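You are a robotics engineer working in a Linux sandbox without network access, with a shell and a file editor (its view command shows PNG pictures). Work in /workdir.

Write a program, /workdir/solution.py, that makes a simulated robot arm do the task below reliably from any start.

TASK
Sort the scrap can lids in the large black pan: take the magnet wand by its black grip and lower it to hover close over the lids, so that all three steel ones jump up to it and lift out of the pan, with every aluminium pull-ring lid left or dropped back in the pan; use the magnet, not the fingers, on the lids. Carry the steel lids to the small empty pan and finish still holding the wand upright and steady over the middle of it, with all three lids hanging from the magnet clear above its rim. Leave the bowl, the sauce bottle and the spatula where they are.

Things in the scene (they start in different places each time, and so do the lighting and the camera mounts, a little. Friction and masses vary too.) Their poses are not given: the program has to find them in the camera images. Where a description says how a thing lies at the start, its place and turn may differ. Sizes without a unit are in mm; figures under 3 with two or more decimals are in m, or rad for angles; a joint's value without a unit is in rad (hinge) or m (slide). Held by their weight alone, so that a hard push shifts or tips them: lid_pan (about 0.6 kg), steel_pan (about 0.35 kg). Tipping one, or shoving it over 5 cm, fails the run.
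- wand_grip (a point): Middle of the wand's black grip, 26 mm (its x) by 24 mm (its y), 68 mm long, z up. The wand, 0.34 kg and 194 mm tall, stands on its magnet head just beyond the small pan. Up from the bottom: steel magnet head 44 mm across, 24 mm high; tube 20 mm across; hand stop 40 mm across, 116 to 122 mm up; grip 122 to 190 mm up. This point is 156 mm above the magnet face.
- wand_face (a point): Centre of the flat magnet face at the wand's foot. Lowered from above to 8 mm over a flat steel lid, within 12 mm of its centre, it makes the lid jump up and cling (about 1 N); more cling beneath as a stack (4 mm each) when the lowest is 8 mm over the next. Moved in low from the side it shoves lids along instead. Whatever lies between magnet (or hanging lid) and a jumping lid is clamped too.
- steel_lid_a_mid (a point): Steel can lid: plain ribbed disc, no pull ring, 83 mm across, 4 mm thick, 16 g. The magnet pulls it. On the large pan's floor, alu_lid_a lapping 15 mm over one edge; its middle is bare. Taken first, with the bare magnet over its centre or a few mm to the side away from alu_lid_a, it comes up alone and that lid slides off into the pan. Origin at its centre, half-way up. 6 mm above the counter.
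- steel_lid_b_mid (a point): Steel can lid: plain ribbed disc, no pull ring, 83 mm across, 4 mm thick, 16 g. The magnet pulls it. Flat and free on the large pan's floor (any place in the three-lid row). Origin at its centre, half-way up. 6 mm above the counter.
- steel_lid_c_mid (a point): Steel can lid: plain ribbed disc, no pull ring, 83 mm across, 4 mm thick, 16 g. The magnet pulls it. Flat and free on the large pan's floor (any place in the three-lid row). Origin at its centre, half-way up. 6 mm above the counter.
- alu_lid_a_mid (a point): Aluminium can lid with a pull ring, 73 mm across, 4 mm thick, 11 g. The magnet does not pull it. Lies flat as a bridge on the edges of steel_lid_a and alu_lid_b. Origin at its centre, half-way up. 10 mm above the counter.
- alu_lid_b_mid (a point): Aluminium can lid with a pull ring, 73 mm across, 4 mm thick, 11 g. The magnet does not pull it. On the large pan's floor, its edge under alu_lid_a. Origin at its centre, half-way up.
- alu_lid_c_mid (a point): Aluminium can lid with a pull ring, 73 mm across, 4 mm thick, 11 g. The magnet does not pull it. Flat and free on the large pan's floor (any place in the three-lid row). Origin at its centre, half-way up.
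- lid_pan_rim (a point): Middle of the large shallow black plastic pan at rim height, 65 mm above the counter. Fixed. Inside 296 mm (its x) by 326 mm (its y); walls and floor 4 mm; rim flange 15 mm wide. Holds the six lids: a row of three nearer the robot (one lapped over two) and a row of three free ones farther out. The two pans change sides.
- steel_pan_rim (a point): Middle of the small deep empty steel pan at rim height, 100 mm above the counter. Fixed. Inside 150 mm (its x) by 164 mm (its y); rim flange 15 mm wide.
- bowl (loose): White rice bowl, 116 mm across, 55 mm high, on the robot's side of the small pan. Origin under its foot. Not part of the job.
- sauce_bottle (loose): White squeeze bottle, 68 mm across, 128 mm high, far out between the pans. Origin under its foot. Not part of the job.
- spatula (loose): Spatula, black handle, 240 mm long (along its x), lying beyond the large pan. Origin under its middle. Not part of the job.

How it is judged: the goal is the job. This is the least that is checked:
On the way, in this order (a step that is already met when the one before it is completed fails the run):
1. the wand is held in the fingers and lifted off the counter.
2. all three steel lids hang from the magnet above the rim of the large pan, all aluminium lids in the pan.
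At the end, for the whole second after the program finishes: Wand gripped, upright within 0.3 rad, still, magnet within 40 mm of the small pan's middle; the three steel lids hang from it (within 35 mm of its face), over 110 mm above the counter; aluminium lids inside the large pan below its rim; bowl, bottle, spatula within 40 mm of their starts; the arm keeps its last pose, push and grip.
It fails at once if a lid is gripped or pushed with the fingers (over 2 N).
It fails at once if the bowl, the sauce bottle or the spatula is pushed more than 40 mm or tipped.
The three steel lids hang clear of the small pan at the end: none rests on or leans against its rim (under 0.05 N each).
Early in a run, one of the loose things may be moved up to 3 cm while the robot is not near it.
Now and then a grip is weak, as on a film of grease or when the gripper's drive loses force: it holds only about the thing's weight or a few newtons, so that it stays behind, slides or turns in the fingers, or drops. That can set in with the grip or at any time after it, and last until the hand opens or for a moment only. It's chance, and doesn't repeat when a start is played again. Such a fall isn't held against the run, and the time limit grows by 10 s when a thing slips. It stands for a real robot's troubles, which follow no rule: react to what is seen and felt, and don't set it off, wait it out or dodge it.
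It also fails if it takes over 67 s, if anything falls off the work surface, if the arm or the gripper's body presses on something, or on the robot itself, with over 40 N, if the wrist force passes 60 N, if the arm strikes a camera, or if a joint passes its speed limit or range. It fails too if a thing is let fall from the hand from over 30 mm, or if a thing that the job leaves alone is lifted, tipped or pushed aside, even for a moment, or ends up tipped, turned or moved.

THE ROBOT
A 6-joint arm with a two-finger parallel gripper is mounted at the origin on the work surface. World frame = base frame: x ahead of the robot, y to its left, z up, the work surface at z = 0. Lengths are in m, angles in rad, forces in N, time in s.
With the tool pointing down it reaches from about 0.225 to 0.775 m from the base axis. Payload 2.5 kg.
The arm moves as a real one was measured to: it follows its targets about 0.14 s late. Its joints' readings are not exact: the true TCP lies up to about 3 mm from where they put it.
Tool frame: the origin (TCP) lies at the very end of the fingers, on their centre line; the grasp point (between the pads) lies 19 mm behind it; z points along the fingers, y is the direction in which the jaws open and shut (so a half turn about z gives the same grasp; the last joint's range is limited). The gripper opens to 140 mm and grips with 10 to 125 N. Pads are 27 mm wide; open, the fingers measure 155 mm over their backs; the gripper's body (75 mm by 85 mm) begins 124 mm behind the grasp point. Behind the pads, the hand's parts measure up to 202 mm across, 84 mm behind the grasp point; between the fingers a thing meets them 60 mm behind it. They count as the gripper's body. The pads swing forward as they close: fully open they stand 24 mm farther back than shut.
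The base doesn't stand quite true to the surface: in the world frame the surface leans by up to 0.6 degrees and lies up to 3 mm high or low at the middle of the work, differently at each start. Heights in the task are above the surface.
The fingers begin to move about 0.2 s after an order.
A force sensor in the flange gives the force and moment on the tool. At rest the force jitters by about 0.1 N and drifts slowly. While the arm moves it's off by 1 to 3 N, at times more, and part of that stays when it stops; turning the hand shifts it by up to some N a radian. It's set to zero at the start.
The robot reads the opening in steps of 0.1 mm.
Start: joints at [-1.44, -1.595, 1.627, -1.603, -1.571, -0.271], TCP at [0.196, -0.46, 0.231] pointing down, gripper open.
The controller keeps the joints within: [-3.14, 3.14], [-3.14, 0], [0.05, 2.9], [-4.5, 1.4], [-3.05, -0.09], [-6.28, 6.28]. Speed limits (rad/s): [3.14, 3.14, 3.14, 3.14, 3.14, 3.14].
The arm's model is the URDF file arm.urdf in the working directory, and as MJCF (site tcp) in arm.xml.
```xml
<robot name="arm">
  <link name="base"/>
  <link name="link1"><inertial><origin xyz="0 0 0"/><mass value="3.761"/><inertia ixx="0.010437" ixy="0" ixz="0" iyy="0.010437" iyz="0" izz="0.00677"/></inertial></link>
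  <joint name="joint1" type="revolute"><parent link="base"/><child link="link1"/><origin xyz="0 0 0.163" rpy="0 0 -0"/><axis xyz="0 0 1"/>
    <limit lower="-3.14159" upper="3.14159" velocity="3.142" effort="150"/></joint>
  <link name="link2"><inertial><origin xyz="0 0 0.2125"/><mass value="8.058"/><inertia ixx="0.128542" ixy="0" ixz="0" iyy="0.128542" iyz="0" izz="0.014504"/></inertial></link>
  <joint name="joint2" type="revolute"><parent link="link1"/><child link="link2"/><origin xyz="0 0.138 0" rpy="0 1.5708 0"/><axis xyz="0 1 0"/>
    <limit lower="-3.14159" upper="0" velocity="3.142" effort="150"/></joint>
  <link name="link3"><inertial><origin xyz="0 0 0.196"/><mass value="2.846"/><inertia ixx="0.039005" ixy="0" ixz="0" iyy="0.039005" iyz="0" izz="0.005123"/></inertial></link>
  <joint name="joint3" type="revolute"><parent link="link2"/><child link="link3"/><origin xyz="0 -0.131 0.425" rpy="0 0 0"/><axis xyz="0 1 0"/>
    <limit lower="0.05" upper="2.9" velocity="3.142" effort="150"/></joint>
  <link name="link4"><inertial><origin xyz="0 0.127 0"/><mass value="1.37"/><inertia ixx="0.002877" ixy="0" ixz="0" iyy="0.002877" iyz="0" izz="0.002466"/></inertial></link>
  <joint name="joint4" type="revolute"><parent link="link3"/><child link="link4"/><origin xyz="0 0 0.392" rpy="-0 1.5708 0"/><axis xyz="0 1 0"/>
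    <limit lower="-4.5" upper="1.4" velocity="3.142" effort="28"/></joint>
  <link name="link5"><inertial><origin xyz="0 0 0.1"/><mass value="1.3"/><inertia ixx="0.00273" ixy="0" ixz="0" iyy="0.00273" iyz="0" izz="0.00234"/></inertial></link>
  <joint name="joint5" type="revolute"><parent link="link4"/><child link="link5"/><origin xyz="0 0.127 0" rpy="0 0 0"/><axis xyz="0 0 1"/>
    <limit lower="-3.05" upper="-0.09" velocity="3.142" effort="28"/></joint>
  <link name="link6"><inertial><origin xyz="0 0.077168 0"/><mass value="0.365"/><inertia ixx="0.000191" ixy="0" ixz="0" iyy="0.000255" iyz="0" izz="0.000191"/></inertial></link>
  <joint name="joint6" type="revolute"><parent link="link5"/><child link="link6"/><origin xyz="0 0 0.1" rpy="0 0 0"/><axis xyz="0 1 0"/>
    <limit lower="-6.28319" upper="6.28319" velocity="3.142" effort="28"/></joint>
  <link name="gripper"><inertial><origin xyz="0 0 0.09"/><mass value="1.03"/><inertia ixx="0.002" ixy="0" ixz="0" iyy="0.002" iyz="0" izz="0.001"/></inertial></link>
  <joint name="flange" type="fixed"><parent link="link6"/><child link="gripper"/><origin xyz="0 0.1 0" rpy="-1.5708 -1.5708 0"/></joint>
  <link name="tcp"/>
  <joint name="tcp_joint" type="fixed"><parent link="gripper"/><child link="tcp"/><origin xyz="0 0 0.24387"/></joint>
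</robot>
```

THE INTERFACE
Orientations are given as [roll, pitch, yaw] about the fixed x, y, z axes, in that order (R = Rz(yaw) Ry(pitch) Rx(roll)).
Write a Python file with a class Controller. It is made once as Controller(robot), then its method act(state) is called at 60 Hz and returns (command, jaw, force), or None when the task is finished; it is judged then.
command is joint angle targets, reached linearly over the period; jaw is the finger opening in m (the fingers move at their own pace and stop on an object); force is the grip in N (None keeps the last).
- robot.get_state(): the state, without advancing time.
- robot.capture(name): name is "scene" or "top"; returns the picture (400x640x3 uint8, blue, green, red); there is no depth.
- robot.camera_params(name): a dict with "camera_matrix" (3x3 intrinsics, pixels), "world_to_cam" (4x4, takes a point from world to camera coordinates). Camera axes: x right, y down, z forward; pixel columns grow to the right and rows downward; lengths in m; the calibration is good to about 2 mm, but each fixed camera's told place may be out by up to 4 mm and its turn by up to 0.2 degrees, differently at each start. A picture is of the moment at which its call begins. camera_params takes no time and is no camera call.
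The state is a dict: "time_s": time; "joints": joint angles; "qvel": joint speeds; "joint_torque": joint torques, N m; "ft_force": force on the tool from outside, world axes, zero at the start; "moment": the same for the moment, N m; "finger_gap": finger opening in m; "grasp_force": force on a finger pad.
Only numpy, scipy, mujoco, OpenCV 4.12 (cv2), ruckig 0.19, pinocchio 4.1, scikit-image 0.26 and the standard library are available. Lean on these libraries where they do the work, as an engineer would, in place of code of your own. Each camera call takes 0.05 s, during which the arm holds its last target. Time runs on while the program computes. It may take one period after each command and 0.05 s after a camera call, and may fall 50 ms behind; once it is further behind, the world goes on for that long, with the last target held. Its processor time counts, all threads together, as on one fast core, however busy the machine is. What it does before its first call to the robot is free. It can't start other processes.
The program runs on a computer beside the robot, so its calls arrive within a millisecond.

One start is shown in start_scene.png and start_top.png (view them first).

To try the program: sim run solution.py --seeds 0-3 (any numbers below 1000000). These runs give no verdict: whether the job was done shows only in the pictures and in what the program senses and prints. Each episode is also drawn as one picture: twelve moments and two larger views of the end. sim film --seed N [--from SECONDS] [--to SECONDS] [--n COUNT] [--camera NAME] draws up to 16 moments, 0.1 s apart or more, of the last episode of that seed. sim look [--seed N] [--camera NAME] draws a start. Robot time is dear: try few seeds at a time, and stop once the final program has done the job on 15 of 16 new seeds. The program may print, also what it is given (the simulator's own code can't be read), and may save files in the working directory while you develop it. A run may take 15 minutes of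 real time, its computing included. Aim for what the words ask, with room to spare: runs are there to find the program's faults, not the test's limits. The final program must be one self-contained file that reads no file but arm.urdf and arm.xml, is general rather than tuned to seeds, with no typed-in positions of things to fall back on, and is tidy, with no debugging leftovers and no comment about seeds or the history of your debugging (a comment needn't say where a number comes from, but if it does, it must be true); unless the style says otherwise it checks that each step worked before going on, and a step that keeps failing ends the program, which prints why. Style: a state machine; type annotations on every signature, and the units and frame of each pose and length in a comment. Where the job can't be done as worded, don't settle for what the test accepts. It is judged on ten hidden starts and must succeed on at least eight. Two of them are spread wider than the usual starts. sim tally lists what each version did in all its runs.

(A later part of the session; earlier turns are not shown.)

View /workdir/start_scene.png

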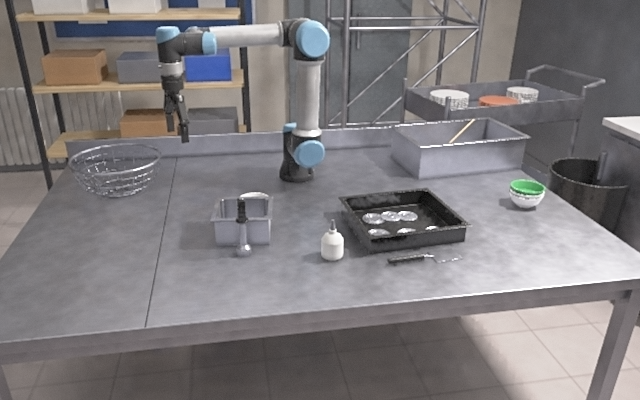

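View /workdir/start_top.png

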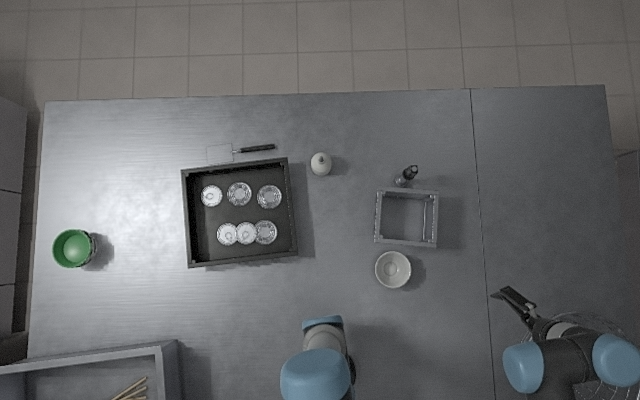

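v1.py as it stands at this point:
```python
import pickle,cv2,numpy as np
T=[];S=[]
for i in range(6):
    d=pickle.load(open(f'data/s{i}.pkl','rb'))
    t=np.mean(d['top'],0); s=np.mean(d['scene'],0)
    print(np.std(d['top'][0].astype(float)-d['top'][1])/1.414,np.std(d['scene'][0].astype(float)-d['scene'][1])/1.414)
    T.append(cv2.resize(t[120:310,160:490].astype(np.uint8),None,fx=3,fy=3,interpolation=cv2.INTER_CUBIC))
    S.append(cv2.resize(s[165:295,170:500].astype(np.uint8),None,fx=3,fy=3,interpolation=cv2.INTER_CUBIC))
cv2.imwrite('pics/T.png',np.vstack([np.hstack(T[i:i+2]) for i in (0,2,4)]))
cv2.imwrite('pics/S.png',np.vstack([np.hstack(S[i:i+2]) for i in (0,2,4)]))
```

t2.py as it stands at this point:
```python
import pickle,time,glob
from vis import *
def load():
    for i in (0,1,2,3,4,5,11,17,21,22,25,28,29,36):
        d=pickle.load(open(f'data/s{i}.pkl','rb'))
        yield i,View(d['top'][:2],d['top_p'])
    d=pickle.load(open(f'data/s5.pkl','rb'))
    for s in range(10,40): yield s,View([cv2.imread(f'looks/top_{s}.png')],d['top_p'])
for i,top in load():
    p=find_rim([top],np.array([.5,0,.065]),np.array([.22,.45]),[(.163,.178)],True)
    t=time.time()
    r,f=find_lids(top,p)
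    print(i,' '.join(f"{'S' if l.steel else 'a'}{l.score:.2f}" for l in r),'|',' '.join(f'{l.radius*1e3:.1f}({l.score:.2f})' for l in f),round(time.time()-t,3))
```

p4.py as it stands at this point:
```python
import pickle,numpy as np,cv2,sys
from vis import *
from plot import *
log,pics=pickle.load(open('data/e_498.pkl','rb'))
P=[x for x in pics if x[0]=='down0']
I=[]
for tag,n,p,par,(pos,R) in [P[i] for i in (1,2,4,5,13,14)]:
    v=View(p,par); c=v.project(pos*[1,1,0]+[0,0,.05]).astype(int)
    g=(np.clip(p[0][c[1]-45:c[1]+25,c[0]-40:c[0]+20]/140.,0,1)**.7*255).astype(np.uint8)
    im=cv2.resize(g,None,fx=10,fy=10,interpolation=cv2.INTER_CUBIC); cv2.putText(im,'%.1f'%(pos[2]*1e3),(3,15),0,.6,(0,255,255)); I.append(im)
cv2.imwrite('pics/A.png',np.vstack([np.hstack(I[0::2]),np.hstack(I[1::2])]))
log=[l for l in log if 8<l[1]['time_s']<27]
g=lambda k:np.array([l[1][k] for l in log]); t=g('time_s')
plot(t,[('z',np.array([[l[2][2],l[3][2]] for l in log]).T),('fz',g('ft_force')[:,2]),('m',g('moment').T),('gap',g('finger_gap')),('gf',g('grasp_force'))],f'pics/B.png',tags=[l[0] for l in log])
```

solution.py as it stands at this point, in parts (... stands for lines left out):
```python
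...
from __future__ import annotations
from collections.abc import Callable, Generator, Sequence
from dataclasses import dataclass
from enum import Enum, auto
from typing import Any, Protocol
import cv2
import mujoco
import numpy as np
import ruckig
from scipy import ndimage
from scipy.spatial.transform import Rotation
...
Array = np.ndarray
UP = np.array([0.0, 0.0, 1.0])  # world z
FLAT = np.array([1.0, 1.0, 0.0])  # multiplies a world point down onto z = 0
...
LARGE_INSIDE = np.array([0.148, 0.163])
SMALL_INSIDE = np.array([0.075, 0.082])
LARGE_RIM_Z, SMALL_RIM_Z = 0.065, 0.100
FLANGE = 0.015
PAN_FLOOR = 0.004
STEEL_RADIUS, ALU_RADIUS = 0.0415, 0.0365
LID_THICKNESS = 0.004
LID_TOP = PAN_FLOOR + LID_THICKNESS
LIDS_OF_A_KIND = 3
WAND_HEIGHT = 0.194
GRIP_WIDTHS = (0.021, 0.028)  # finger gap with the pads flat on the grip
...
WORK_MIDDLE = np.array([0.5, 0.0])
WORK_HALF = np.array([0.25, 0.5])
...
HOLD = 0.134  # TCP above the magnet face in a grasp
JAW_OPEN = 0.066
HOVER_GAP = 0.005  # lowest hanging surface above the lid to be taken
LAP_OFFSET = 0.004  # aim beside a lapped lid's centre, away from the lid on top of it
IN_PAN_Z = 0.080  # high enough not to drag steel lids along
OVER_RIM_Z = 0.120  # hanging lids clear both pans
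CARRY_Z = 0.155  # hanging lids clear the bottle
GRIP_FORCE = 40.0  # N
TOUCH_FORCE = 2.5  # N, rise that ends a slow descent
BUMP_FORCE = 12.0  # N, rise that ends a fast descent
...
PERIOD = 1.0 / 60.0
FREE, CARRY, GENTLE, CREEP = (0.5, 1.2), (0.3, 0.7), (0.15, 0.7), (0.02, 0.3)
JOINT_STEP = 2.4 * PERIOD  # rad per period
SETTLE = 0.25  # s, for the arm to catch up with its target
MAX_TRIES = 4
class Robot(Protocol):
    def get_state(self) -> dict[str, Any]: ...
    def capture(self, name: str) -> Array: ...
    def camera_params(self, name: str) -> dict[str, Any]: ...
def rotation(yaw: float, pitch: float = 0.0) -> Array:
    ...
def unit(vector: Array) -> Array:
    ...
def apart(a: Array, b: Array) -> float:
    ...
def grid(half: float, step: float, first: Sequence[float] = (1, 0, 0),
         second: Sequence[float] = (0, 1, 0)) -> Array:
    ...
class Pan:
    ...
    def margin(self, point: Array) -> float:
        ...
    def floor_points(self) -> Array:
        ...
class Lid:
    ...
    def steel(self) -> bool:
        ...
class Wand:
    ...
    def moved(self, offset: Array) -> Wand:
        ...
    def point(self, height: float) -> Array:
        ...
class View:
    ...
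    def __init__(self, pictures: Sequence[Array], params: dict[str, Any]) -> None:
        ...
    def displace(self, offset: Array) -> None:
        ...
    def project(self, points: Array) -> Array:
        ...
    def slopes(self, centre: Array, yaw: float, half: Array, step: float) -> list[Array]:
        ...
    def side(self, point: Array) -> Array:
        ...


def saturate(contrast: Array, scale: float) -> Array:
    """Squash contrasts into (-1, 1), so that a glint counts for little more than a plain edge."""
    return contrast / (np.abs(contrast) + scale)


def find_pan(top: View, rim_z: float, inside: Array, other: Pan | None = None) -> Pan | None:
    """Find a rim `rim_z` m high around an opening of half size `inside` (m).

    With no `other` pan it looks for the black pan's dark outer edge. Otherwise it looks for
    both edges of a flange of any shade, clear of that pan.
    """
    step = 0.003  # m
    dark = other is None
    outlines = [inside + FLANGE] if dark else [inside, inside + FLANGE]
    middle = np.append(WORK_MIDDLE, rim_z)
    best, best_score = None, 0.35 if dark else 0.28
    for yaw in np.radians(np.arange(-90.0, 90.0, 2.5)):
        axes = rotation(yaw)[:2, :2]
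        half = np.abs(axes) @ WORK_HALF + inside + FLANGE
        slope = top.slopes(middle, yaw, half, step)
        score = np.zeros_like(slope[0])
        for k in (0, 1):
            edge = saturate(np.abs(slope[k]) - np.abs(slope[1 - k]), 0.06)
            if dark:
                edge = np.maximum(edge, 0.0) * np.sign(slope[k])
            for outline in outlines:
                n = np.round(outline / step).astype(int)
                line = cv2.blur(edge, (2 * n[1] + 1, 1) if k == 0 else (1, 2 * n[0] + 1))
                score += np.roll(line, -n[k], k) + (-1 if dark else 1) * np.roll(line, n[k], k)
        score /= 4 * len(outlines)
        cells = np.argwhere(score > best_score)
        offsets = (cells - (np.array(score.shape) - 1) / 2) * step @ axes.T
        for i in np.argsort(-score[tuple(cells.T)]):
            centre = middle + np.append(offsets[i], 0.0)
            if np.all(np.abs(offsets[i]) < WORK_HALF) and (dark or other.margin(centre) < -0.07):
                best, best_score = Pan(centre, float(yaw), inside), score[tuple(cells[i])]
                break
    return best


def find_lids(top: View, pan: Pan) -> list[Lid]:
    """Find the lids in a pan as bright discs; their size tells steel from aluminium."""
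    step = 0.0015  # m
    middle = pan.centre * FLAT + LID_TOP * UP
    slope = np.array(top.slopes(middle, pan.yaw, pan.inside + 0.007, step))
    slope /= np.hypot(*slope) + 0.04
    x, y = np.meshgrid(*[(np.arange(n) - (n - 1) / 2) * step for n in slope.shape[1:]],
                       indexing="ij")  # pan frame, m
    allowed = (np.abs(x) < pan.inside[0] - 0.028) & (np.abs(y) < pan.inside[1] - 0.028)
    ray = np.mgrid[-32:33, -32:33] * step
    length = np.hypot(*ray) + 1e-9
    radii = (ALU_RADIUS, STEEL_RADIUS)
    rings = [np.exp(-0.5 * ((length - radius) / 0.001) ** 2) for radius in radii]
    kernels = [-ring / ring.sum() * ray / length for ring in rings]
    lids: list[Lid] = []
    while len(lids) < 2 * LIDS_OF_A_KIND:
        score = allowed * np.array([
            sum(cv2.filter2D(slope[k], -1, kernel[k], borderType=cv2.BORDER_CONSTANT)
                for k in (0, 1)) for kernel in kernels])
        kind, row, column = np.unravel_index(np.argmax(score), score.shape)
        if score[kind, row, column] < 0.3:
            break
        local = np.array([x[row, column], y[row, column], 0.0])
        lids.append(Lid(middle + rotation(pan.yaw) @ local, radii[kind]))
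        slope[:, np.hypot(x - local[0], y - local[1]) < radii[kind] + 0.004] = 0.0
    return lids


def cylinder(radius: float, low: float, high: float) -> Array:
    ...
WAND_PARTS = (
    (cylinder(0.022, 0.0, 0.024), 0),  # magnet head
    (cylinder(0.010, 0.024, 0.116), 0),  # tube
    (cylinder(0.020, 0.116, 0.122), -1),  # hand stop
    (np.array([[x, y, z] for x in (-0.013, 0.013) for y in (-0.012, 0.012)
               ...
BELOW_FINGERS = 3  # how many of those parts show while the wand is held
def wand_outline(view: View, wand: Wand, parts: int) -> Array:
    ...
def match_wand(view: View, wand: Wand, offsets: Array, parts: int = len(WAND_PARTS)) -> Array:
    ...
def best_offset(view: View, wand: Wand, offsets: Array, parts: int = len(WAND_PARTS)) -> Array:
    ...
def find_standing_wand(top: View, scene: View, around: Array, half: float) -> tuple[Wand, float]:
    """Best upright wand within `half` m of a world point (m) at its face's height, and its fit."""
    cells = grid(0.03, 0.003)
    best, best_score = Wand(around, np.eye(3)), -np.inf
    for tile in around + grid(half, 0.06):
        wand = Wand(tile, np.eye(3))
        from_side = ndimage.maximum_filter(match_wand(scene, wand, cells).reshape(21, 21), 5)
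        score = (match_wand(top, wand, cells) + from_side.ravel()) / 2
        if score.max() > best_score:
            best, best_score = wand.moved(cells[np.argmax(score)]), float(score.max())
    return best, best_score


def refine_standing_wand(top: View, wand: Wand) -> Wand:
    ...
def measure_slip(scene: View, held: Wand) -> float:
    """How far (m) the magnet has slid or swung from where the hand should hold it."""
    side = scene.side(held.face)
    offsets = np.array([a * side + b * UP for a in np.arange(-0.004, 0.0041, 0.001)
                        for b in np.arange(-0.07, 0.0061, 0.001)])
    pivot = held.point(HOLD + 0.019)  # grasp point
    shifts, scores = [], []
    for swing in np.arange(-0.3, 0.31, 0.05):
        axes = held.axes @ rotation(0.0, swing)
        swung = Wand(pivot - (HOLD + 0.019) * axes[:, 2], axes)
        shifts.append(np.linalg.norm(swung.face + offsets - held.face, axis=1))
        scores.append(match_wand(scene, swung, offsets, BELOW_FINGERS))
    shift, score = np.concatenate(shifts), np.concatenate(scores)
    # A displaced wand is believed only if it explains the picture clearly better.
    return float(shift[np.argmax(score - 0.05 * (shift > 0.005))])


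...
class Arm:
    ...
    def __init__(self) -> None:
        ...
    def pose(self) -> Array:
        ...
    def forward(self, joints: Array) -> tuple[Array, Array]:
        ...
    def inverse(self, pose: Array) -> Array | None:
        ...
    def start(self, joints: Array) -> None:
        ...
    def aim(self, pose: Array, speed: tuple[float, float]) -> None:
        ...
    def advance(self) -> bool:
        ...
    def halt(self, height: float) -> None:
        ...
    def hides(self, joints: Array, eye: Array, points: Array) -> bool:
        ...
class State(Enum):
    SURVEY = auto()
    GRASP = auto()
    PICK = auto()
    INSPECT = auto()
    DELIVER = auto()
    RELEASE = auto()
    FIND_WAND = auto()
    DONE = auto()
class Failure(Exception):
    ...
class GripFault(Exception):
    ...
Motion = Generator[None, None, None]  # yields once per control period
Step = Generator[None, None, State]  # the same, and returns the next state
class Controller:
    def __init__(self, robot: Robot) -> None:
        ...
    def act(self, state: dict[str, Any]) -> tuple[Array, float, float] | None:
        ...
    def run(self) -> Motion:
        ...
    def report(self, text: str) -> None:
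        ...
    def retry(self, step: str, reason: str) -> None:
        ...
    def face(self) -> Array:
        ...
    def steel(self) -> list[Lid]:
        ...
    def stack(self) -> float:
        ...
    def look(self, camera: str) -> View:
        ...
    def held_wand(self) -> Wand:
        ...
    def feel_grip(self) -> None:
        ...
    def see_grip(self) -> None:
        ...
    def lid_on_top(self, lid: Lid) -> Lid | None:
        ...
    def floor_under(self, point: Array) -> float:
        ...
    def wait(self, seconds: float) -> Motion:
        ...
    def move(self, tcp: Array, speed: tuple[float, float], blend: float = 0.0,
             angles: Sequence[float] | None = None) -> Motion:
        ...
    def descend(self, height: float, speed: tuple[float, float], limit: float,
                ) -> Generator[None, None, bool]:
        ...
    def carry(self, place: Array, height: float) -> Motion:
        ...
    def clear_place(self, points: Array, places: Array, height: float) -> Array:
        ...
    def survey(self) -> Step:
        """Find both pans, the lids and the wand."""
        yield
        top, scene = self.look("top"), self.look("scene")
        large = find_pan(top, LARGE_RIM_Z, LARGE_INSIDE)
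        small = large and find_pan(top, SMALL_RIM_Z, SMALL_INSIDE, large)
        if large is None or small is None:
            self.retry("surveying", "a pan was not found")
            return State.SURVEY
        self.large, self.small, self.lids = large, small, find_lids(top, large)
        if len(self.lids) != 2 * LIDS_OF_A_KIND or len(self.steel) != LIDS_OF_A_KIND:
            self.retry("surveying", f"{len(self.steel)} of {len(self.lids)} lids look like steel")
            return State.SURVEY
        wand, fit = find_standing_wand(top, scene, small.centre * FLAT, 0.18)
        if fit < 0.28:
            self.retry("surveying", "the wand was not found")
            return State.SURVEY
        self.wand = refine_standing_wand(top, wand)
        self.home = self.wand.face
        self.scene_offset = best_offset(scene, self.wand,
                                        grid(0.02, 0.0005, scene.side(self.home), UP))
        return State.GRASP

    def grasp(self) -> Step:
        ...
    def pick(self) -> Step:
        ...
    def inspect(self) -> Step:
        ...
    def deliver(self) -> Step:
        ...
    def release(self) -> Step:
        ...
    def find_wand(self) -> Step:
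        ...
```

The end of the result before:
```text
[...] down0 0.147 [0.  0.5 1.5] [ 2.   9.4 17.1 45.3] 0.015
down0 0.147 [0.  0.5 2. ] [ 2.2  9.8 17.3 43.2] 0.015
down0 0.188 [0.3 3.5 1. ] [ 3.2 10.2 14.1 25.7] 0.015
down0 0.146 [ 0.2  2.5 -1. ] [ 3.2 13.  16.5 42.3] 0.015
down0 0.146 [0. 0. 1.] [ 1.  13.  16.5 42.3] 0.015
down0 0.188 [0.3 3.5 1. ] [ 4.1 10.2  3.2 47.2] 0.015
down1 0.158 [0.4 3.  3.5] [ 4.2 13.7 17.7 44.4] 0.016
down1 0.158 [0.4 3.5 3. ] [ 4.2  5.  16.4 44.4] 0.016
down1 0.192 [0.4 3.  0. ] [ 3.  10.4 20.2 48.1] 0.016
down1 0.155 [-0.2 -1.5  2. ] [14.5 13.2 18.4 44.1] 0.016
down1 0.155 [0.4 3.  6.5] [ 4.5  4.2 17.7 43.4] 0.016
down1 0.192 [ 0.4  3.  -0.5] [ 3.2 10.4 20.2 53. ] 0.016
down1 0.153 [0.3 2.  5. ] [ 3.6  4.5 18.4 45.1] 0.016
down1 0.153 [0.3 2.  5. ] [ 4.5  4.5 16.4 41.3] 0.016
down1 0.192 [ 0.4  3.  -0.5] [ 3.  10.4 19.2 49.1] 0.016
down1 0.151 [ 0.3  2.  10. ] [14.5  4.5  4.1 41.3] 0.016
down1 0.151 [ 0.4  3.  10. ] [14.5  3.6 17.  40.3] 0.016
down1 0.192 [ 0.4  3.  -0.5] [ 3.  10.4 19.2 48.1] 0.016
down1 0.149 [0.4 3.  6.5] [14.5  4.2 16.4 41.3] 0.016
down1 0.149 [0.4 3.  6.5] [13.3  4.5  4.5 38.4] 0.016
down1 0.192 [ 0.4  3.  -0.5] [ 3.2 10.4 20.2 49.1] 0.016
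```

```bash
cd /workdir; python - <<'E'
s=open('solution.py').read()
a=s.index('def find_pan('); b=s.index('def find_lids(')
s=s[:a]+'''def find_pan(top: View, rim_z: float, inside: Array, black: bool,
             other: Pan | None = None) -> Pan | None:
    """Find a rim `rim_z` m high around an opening of half size `inside` (m), clear of `other`.

    A black pan is darker than the counter around its flange; a steel one is darker within
    its flange. The flange's other edge may go either way.
    """
    step = 0.003  # m
    dark_edge, any_edge = (inside + FLANGE, inside) if black else (inside, inside + FLANGE)
    middle = np.append(WORK_MIDDLE, rim_z)
    best, best_score = None, 0.28
    for yaw in np.radians(np.arange(-90.0, 90.0, 2.5)):
        axes = rotation(yaw)[:2, :2]
        slope = top.slopes(middle, yaw, np.abs(axes) @ WORK_HALF + inside + FLANGE, step)
        score = np.zeros_like(slope[0])
        for k in (0, 1):
            edge = saturate(np.abs(slope[k]) - np.abs(slope[1 - k]), 0.06)
            signed = np.maximum(edge, 0.0) * np.sign(slope[k])
            for half, strength, sign in ((dark_edge, signed, -1), (any_edge, edge, 1)):
                n = np.round(half / step).astype(int)
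                line = cv2.blur(strength, (2 * n[1] + 1, 1) if k == 0 else (1, 2 * n[0] + 1))
                score += (np.roll(line, -n[k], k) + sign * np.roll(line, n[k], k)) / 8
        cells = np.argwhere(score > best_score)
        offsets = (cells - (np.array(score.shape) - 1) / 2) * step @ axes.T
        for i in np.argsort(-score[tuple(cells.T)]):
            centre = middle + np.append(offsets[i], 0.0)
            if np.all(np.abs(offsets[i]) < WORK_HALF) and not (
                    other and other.margin(centre) > -inside.min()):
                best, best_score = Pan(centre, float(yaw), inside), score[tuple(cells[i])]
                break
    return best


'''+s[b:]
s=s.replace("find_pan(top, LARGE_RIM_Z, LARGE_INSIDE)","find_pan(top, LARGE_RIM_Z, LARGE_INSIDE, black=True)").replace("find_pan(top, SMALL_RIM_Z, SMALL_INSIDE, large)","find_pan(top, SMALL_RIM_Z, SMALL_INSIDE, black=False, other=large)")
s=s.replace('''    side = scene.side(held.face)
    offsets = np.array([a * side + b * UP for a in np.arange(-0.004, 0.0041, 0.001)
                        for b in np.arange(-0.07, 0.0061, 0.001)])
''','''    aside, slide = (g.reshape(-1, 1) for g in np.mgrid[-0.006:0.0061:0.001, -0.07:0.0061:0.001])
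    offsets = aside * scene.side(held.face) + slide * UP  # sideways is calibration error only
''').replace("np.linalg.norm(swung.face + offsets - held.face, axis=1)","np.linalg.norm(swung.face + slide * UP - held.face, axis=1)")
open('solution.py','w').write(s)
E
cat > t5.py <<'E'
import pickle,time,sys,re
src=open('solution.py').read().replace("                break\n    return best","                break\n    print('%.2f'%best_score,end=' ')\n    return best"); exec(src)
np.set_printoptions(precision=0,suppress=True)
def load():
    for i in (0,1,2,3,4,5,11,17,21,22,25,28,29,36):
        d=pickle.load(open(f'data/s{i}.pkl','rb'))
        yield i,View(d['top'][:2],d['top_p'])
    d=pickle.load(open(f'data/s5.pkl','rb'))
    for s in range(10,40): yield s,View([cv2.imread(f'looks/top_{s}.png')],d['top_p'])
I=[]
for i,top in load():
    L=find_pan(top,LARGE_RIM_Z,LARGE_INSIDE,True); S=find_pan(top,SMALL_RIM_Z,SMALL_INSIDE,False,L); lids=find_lids(top,L)
    print(i,L.centre*1e3,S.centre*1e3,''.join('S' if l.steel else 'a' for l in lids))
    im=cv2.cvtColor(np.clip((np.exp(top.shade)-15)*1.4,0,255).astype(np.uint8),cv2.COLOR_GRAY2BGR)
    for p in (L,S):
        c=np.array([[1,1,0],[1,-1,0],[-1,-1,0],[-1,1,0]])*np.append(p.inside+FLANGE,0)@rotation(p.yaw).T+p.centre
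        for u in top.project(c): cv2.circle(im,tuple(np.round(u).astype(int).tolist()),2,(0,0,255),-1)
    for l in lids: cv2.circle(im,tuple(np.round(top.project(l.centre)).astype(int).tolist()),2,(0,255,0) if l.steel else (255,0,0),-1)
    I.append(im[125:295,150:490])
I+=[I[0]*0]*4
cv2.imwrite('pics/A.png',np.vstack([np.hstack(I[k:k+6]) for k in range(0,48,6)]))
E
python t5.py
cat > devtail.py <<'E'

import pickle as _pk, os as _os
_Base=Controller
class Controller(_Base):
    def __init__(s,r):
        super().__init__(r); s.log=[]; s.pics=[]; s.tag=''; s.t_state={}
        for n in [k for k in ('survey','grasp','pick','inspect','deliver','release','find_wand','right_wand') if hasattr(s,k)]:
            def w(f=getattr(s,n),n=n):
                s.tag=n; s.t_state.setdefault(n,[]).append(s.sensed['time_s']); return (yield from f())
            setattr(s,n,w)
    def look(s,c):
        v=super().look(c); s.pics.append((s.tag,s.sensed['time_s'],c,v.shade,v.matrix.copy(),v.eye,s.sensed['joints'])); return v
    def see_grip(s):
        v=s.look('scene'); slip=measure_slip(v,s.held_wand().moved(s.held_offset)); s.slips=getattr(s,'slips',[])+[round(slip*1e3,1)]
        if slip>.007: raise GripFault(f'moved {slip*1e3:.0f}')
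    def inject(s,out): return out
    def act(s,st):
        out=super().act(st)
        s.log.append((s.tag,st,s.arm.forward(st['joints'])[0],s.arm.pose))
        if out is None:
            np.set_printoptions(precision=1,suppress=True)
            name='d_%03d_%03d'%(s.large.centre[0]*1e3,abs(s.large.centre[1])*1e3)
            print(name,sorted((round(t,1),k) for k,v in s.t_state.items() for t in v)); print('slips',getattr(s,'slips',0),'f2t',s.face_to_tcp*1e3,'gap',s.gap,'scene',s.scene_offset*1e3)
            _pk.dump((s.log,s.pics),open(f'data/{name}.pkl','wb')); return None
        return s.inject(out)
E
cat solution.py devtail.py > dev.py; sim run dev.py --seeds 0,2,17
```

View /workdir/pics/A.png

```text
0.64 0.64 0 [508. 129.  65.] [ 493. -284.  100.] SaSaSa
0.76 0.56 1 [ 498. -260.   65.] [585. 138. 100.] SSaSaa
0.73 0.57 2 [512. 231.  65.] [ 549. -134.  100.] SSaaSa
0.70 0.55 3 [ 518. -237.   65.] [456. 287. 100.] aSSaSa
0.74 0.61 4 [ 438. -263.   65.] [541. 190. 100.] aSSaaS
0.72 0.57 5 [ 542. -169.   65.] [545. 160. 100.] aSSaSa
0.77 0.61 11 [491. 119.  65.] [ 454. -254.  100.] SSaaSa
0.48 0.61 17 [462. 289.  65.] [ 449. -246.  100.] aSSaaS
0.59 0.61 21 [496. 312.  65.] [ 550. -220.  100.] aSSaSa
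0.77 0.54 22 [ 498. -165.   65.] [507. 301. 100.] SaSSaa
0.60 0.55 25 [420. 295.  65.] [ 430. -158.  100.] SaSaSa
0.70 0.58 28 [503. 320.  65.] [ 600. -108.  100.] SaSSaa
0.68 0.62 29 [498. 250.  65.] [594. -92. 100.] aSSaaS
0.71 0.52 36 [487. 115.  65.] [ 432. -323.  100.] aSSaSa
0.67 0.53 10 [ 541. -247.   65.] [449. 245. 100.] aSSaaS
0.66 0.61 11 [485.  96.  65.] [ 446. -270.  100.] SSaaSa
0.74 0.55 12 [ 547. -191.   65.] [570. 325. 100.] SSaaSa
0.72 0.53 13 [ 518. -212.   65.] [544. 244. 100.] aSSaSa
0.67 0.59 14 [ 488. -212.   65.] [481. 110. 100.] SSaSaa
0.64 0.65 15 [526. 148.  65.] [ 446. -306.  100.] SaSSaa
0.75 0.59 16 [ 435. -324.   65.] [458. 218. 100.] SaSSaa
0.54 0.60 17 [474. 261.  65.] [ 444. -271.  100.] aSSaaS
0.67 0.56 18 [ 597. -191.   65.] [497. 153. 100.] aSSSaa
0.68 0.53 19 [ 391. -297.   65.] [505. 226. 100.] aSSaaS
0.68 0.63 20 [ 524. -249.   65.] [455. 177. 100.] SaSaSa
0.51 0.64 21 [473. 327.  65.] [ 528. -211.  100.] SaSaSa
0.57 0.54 22 [ 491. -196.   65.] [501. 284. 100.] SaSSaa
0.66 0.60 23 [567. 167.  65.] [ 485. -137.  100.] aSSaaS
0.77 0.50 24 [ 464. -281.   65.] [544. 123. 100.] aSSaSa
0.51 0.54 25 [434. 279.  65.] [ 445. -161.  100.] SaSSaa
0.60 0.49 26 [463. 296.  65.] [ 528. -146.  100.] aSSSaa
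0.73 0.53 27 [ 519. -300.   65.] [586. 124. 100.] aSSaSa
0.63 0.58 28 [490. 291.  65.] [ 575. -131.  100.] aSSSaa
0.68 0.55 29 [489. 223.  65.] [ 587. -119.  100.] aSSaaS
0.67 0.58 30 [475. 218.  65.] [ 420. -175.  100.] SaSSaa
0.63 0.56 31 [ 543. -122.   65.] [506. 245. 100.] aSSaSa
0.66 0.62 32 [ 452. -334.   65.] [459. 109. 100.] aSSaSa
0.49 0.54 33 [ 522. -245.   65.] [525. 114. 100.] aSaaSS
0.61 0.57 34 [539. 171.  65.] [ 426. -197.  100.] aSSSaa
0.47 0.54 35 [ 424. -231.   65.] [412. 278. 100.] SaaSSa
0.68 0.52 36 [491. 136.  65.] [ 424. -302.  100.] aSSaSa
0.60 0.48 37 [ 461. -311.   65.] [417. 237. 100.] aSSaaS
0.74 0.59 38 [ 518. -294.   65.] [473.  87. 100.] aSSaSa
0.80 0.51 39 [521. 173.  65.] [ 474. -163.  100.] aSSaaS
seed 0: ran (32.29 s, 0.92 s of it while the program computed)
  peaks (forces smoothed over 0.04 s; joint_speed as a share of its limit): {'wrist_N': 6.57, 'joint_speed': 0.33}
  printed:
     14.9 s  lifting a lid: it is still in the pan
     19.2 s  the magnet touched down; hovering higher from now on
     30.9 s  done: the steel lids are out of the large pan, held over the small one
    d_504_129 [(0.0, 'grasp'), (0.0, 'survey'), (5.9, 'pick'), (12.6, 'inspect'), (14.7, 'pick'), (20.0, 'pick'), (23.6, 'pick'), (27.3, 'inspect'), (30.0, 'deliver')]
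    slips [1.0, 0.0, 1.0, 1.0, 1.0, 1.0, 2.0, 3.0] f2t [  0.2  -1.7 134. ] gap 0.007988807169904046 scene [ 0.   1.  13.5]
seed 2: ran (32.89 s, 1.16 s of it while the program computed)
  peaks (forces smoothed over 0.04 s; joint_speed as a share of its limit): {'wrist_N': 4.94, 'joint_speed': 0.38}
  printed:
      5.6 s  holding the wand: the grip has gone weak
     13.2 s  holding the wand: the grip has gone weak
     30.0 s  sorting: the pan shows 4 aluminium lids
     30.5 s  sorting: the pan shows 4 aluminium lids
     31.0 s  sorting: the pan shows 4 aluminium lids
     31.6 s  stopped in INSPECT: sorting failed 4 times, last because the pan shows 4 aluminium lids
    d_512_231 [(0.0, 'grasp'), (0.0, 'survey'), (5.6, 'release'), (7.0, 'find_wand'), (9.2, 'grasp'), (13.2, 'release'), (14.0, 'find_wand'), (16.2, 'grasp'), (20.8, 'pick'), (27.8, 'inspect'), (29.7, 'inspect'), (30.3, 'inspect'), (30.8, 'inspect')]
    slips [1.0, 0.0, 1.0, 1.0, 1.0, 1.0] f2t [ -0.1   0.5 134. ] gap 0.005 scene [0.3 3.  2. ]
seed 17: ran (53.87 s, 1.1 s of it while the program computed)
  peaks (forces smoothed over 0.04 s; joint_speed as a share of its limit): {'wrist_N': 8.82, 'joint_speed': 0.31}
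  printed:
     12.8 s  the magnet touched down; hovering higher from now on
     15.8 s  sorting: the pan shows 4 aluminium lids
     16.4 s  lifting a lid: it is still in the pan
     32.1 s  lifting a lid: it is still in the pan
     37.5 s  the magnet touched down; hovering higher from now on
     42.1 s  lifting a lid: it is still in the pan
     52.0 s  sorting: the pan shows 4 aluminium lids
     52.4 s  stopped in INSPECT: lifting a lid failed 4 times, last because it is still in the pan
    d_462_289 [(0.0, 'grasp'), (0.0, 'survey'), (5.8, 'pick'), (13.6, 'inspect'), (15.6, 'inspect'), (16.1, 'pick'), (20.8, 'pick'), (24.9, 'pick'), (28.9, 'inspect'), (31.9, 'pick'), (38.3, 'inspect'), (41.9, 'pick'), (48.1, 'inspect'), (51.8, 'inspect')]
    slips [1.0, 0.0, 1.0, 1.0, 1.0, 1.0, 2.0, 0.0, 1.0, 0.0, 1.0, 0.0, 0.0] f2t [ -0.8  -1.  134. ] gap 0.0071360970071180085 scene [  0.2  -8.  -10. ]
seed 0 drawn, picture: /workdir/pics/film_21_0.png
seed 2 drawn, picture: /workdir/pics/film_21_2.png
seed 17 drawn, picture: /workdir/pics/film_21_17.png
3 run
```

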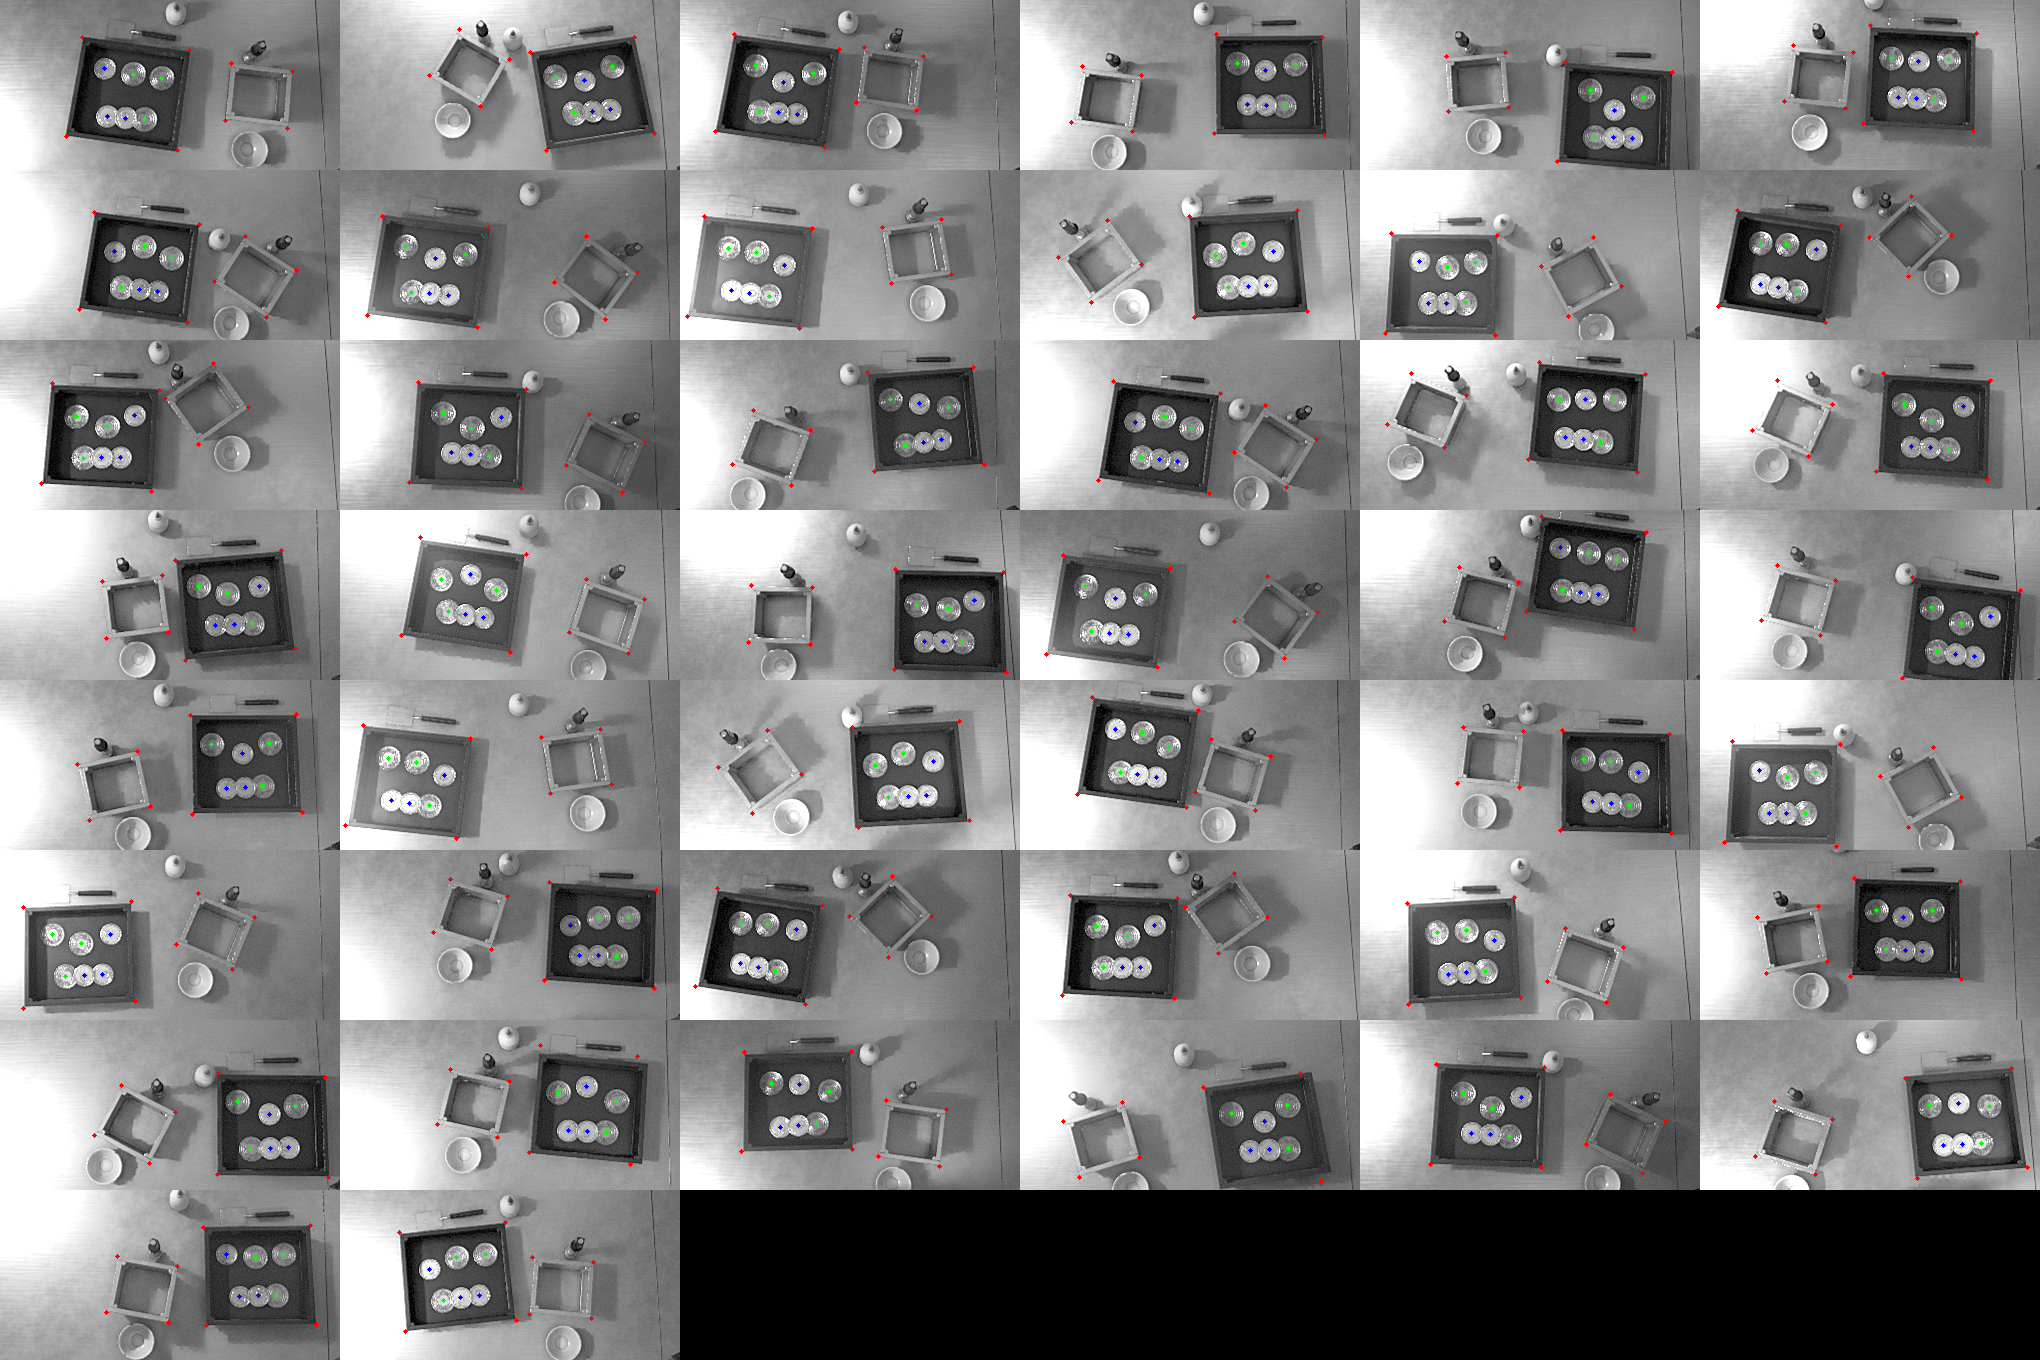

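```bash
cd /workdir; cat > t6.py <<'E'
import pickle,time,sys,re
src=open('solution.py').read().replace("        local = np.array([x[row","        SC.append(score[kind,row,column])\n        local = np.array([x[row"); exec(src)
def mk(p):
    v=View.__new__(View); v.shade,v.matrix,v.eye=p[3:6]; return v
I=[]
for f in sys.argv[1:]:
    log,pics=pickle.load(open(f'data/{f}.pkl','rb')); L=find_pan(mk(pics[0]),LARGE_RIM_Z,LARGE_INSIDE,True)
    for p in pics:
        if p[2]!='top' or p[0]=='find_wand': continue
        top=mk(p); SC=[]; lids=find_lids(top,L); print(f,round(p[1],1),' '.join(f"{'S' if l.steel else 'a'}{s:.2f}" for l,s in zip(lids,SC)))
        c=top.project(L.centre).astype(int)
        im=cv2.cvtColor(np.clip((np.exp(top.shade)-15)*1.4,0,255).astype(np.uint8),cv2.COLOR_GRAY2BGR)[c[1]-65:c[1]+65,c[0]-70:c[0]+70]; im=cv2.resize(im,None,fx=2.8,fy=2.8,interpolation=cv2.INTER_CUBIC)
        for l in lids: cv2.circle(im,tuple(np.round((top.project(l.centre)-c+[70.5,65.5])*2.8).astype(int).tolist()),3,(0,255,0) if l.steel else (255,0,0),-1)
        cv2.putText(im,f'{f} {p[1]:.1f}',(3,15),0,.5,(0,255,255)); I.append(im)
I+=[I[0]*0]*(-len(I)%5)
cv2.imwrite('pics/A.png',np.vstack([np.hstack(I[k:k+5]) for k in range(0,len(I),5)]))
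E
python t6.py d_504_129 d_512_231 d_462_289
```

View /workdir/pics/A.png

```text
d_504_129 0.0 S0.89 a0.89 S0.88 a0.75 S0.74 a0.48
d_504_129 14.7 S0.89 a0.89 S0.88 a0.71 a0.65 S0.36
d_504_129 30.0 a0.89 a0.71 a0.65
d_512_231 0.0 S0.88 S0.87 a0.86 a0.77 S0.72 a0.49
d_512_231 29.7 S0.89 S0.87 a0.87 a0.86 a0.66 a0.32
d_512_231 30.3 S0.88 S0.87 a0.86 a0.86 a0.66 a0.34
d_512_231 30.8 S0.88 S0.87 a0.86 a0.86 a0.66 a0.32
d_512_231 31.3 S0.88 S0.87 a0.86 a0.86 a0.66 a0.36
d_462_289 0.0 a0.87 S0.86 S0.80 a0.71 a0.56 S0.53
d_462_289 15.6 a0.86 S0.86 a0.83 S0.79 a0.63 a0.34
d_462_289 16.1 a0.86 S0.86 a0.83 S0.79 a0.63 S0.35
d_462_289 31.9 a0.87 a0.81 a0.63 S0.32
d_462_289 41.9 a0.87 a0.81 a0.63 S0.36
d_462_289 51.8 a0.87 a0.81 a0.63 a0.34
d_462_289 52.2 a0.87 a0.81 a0.63 S0.33
```

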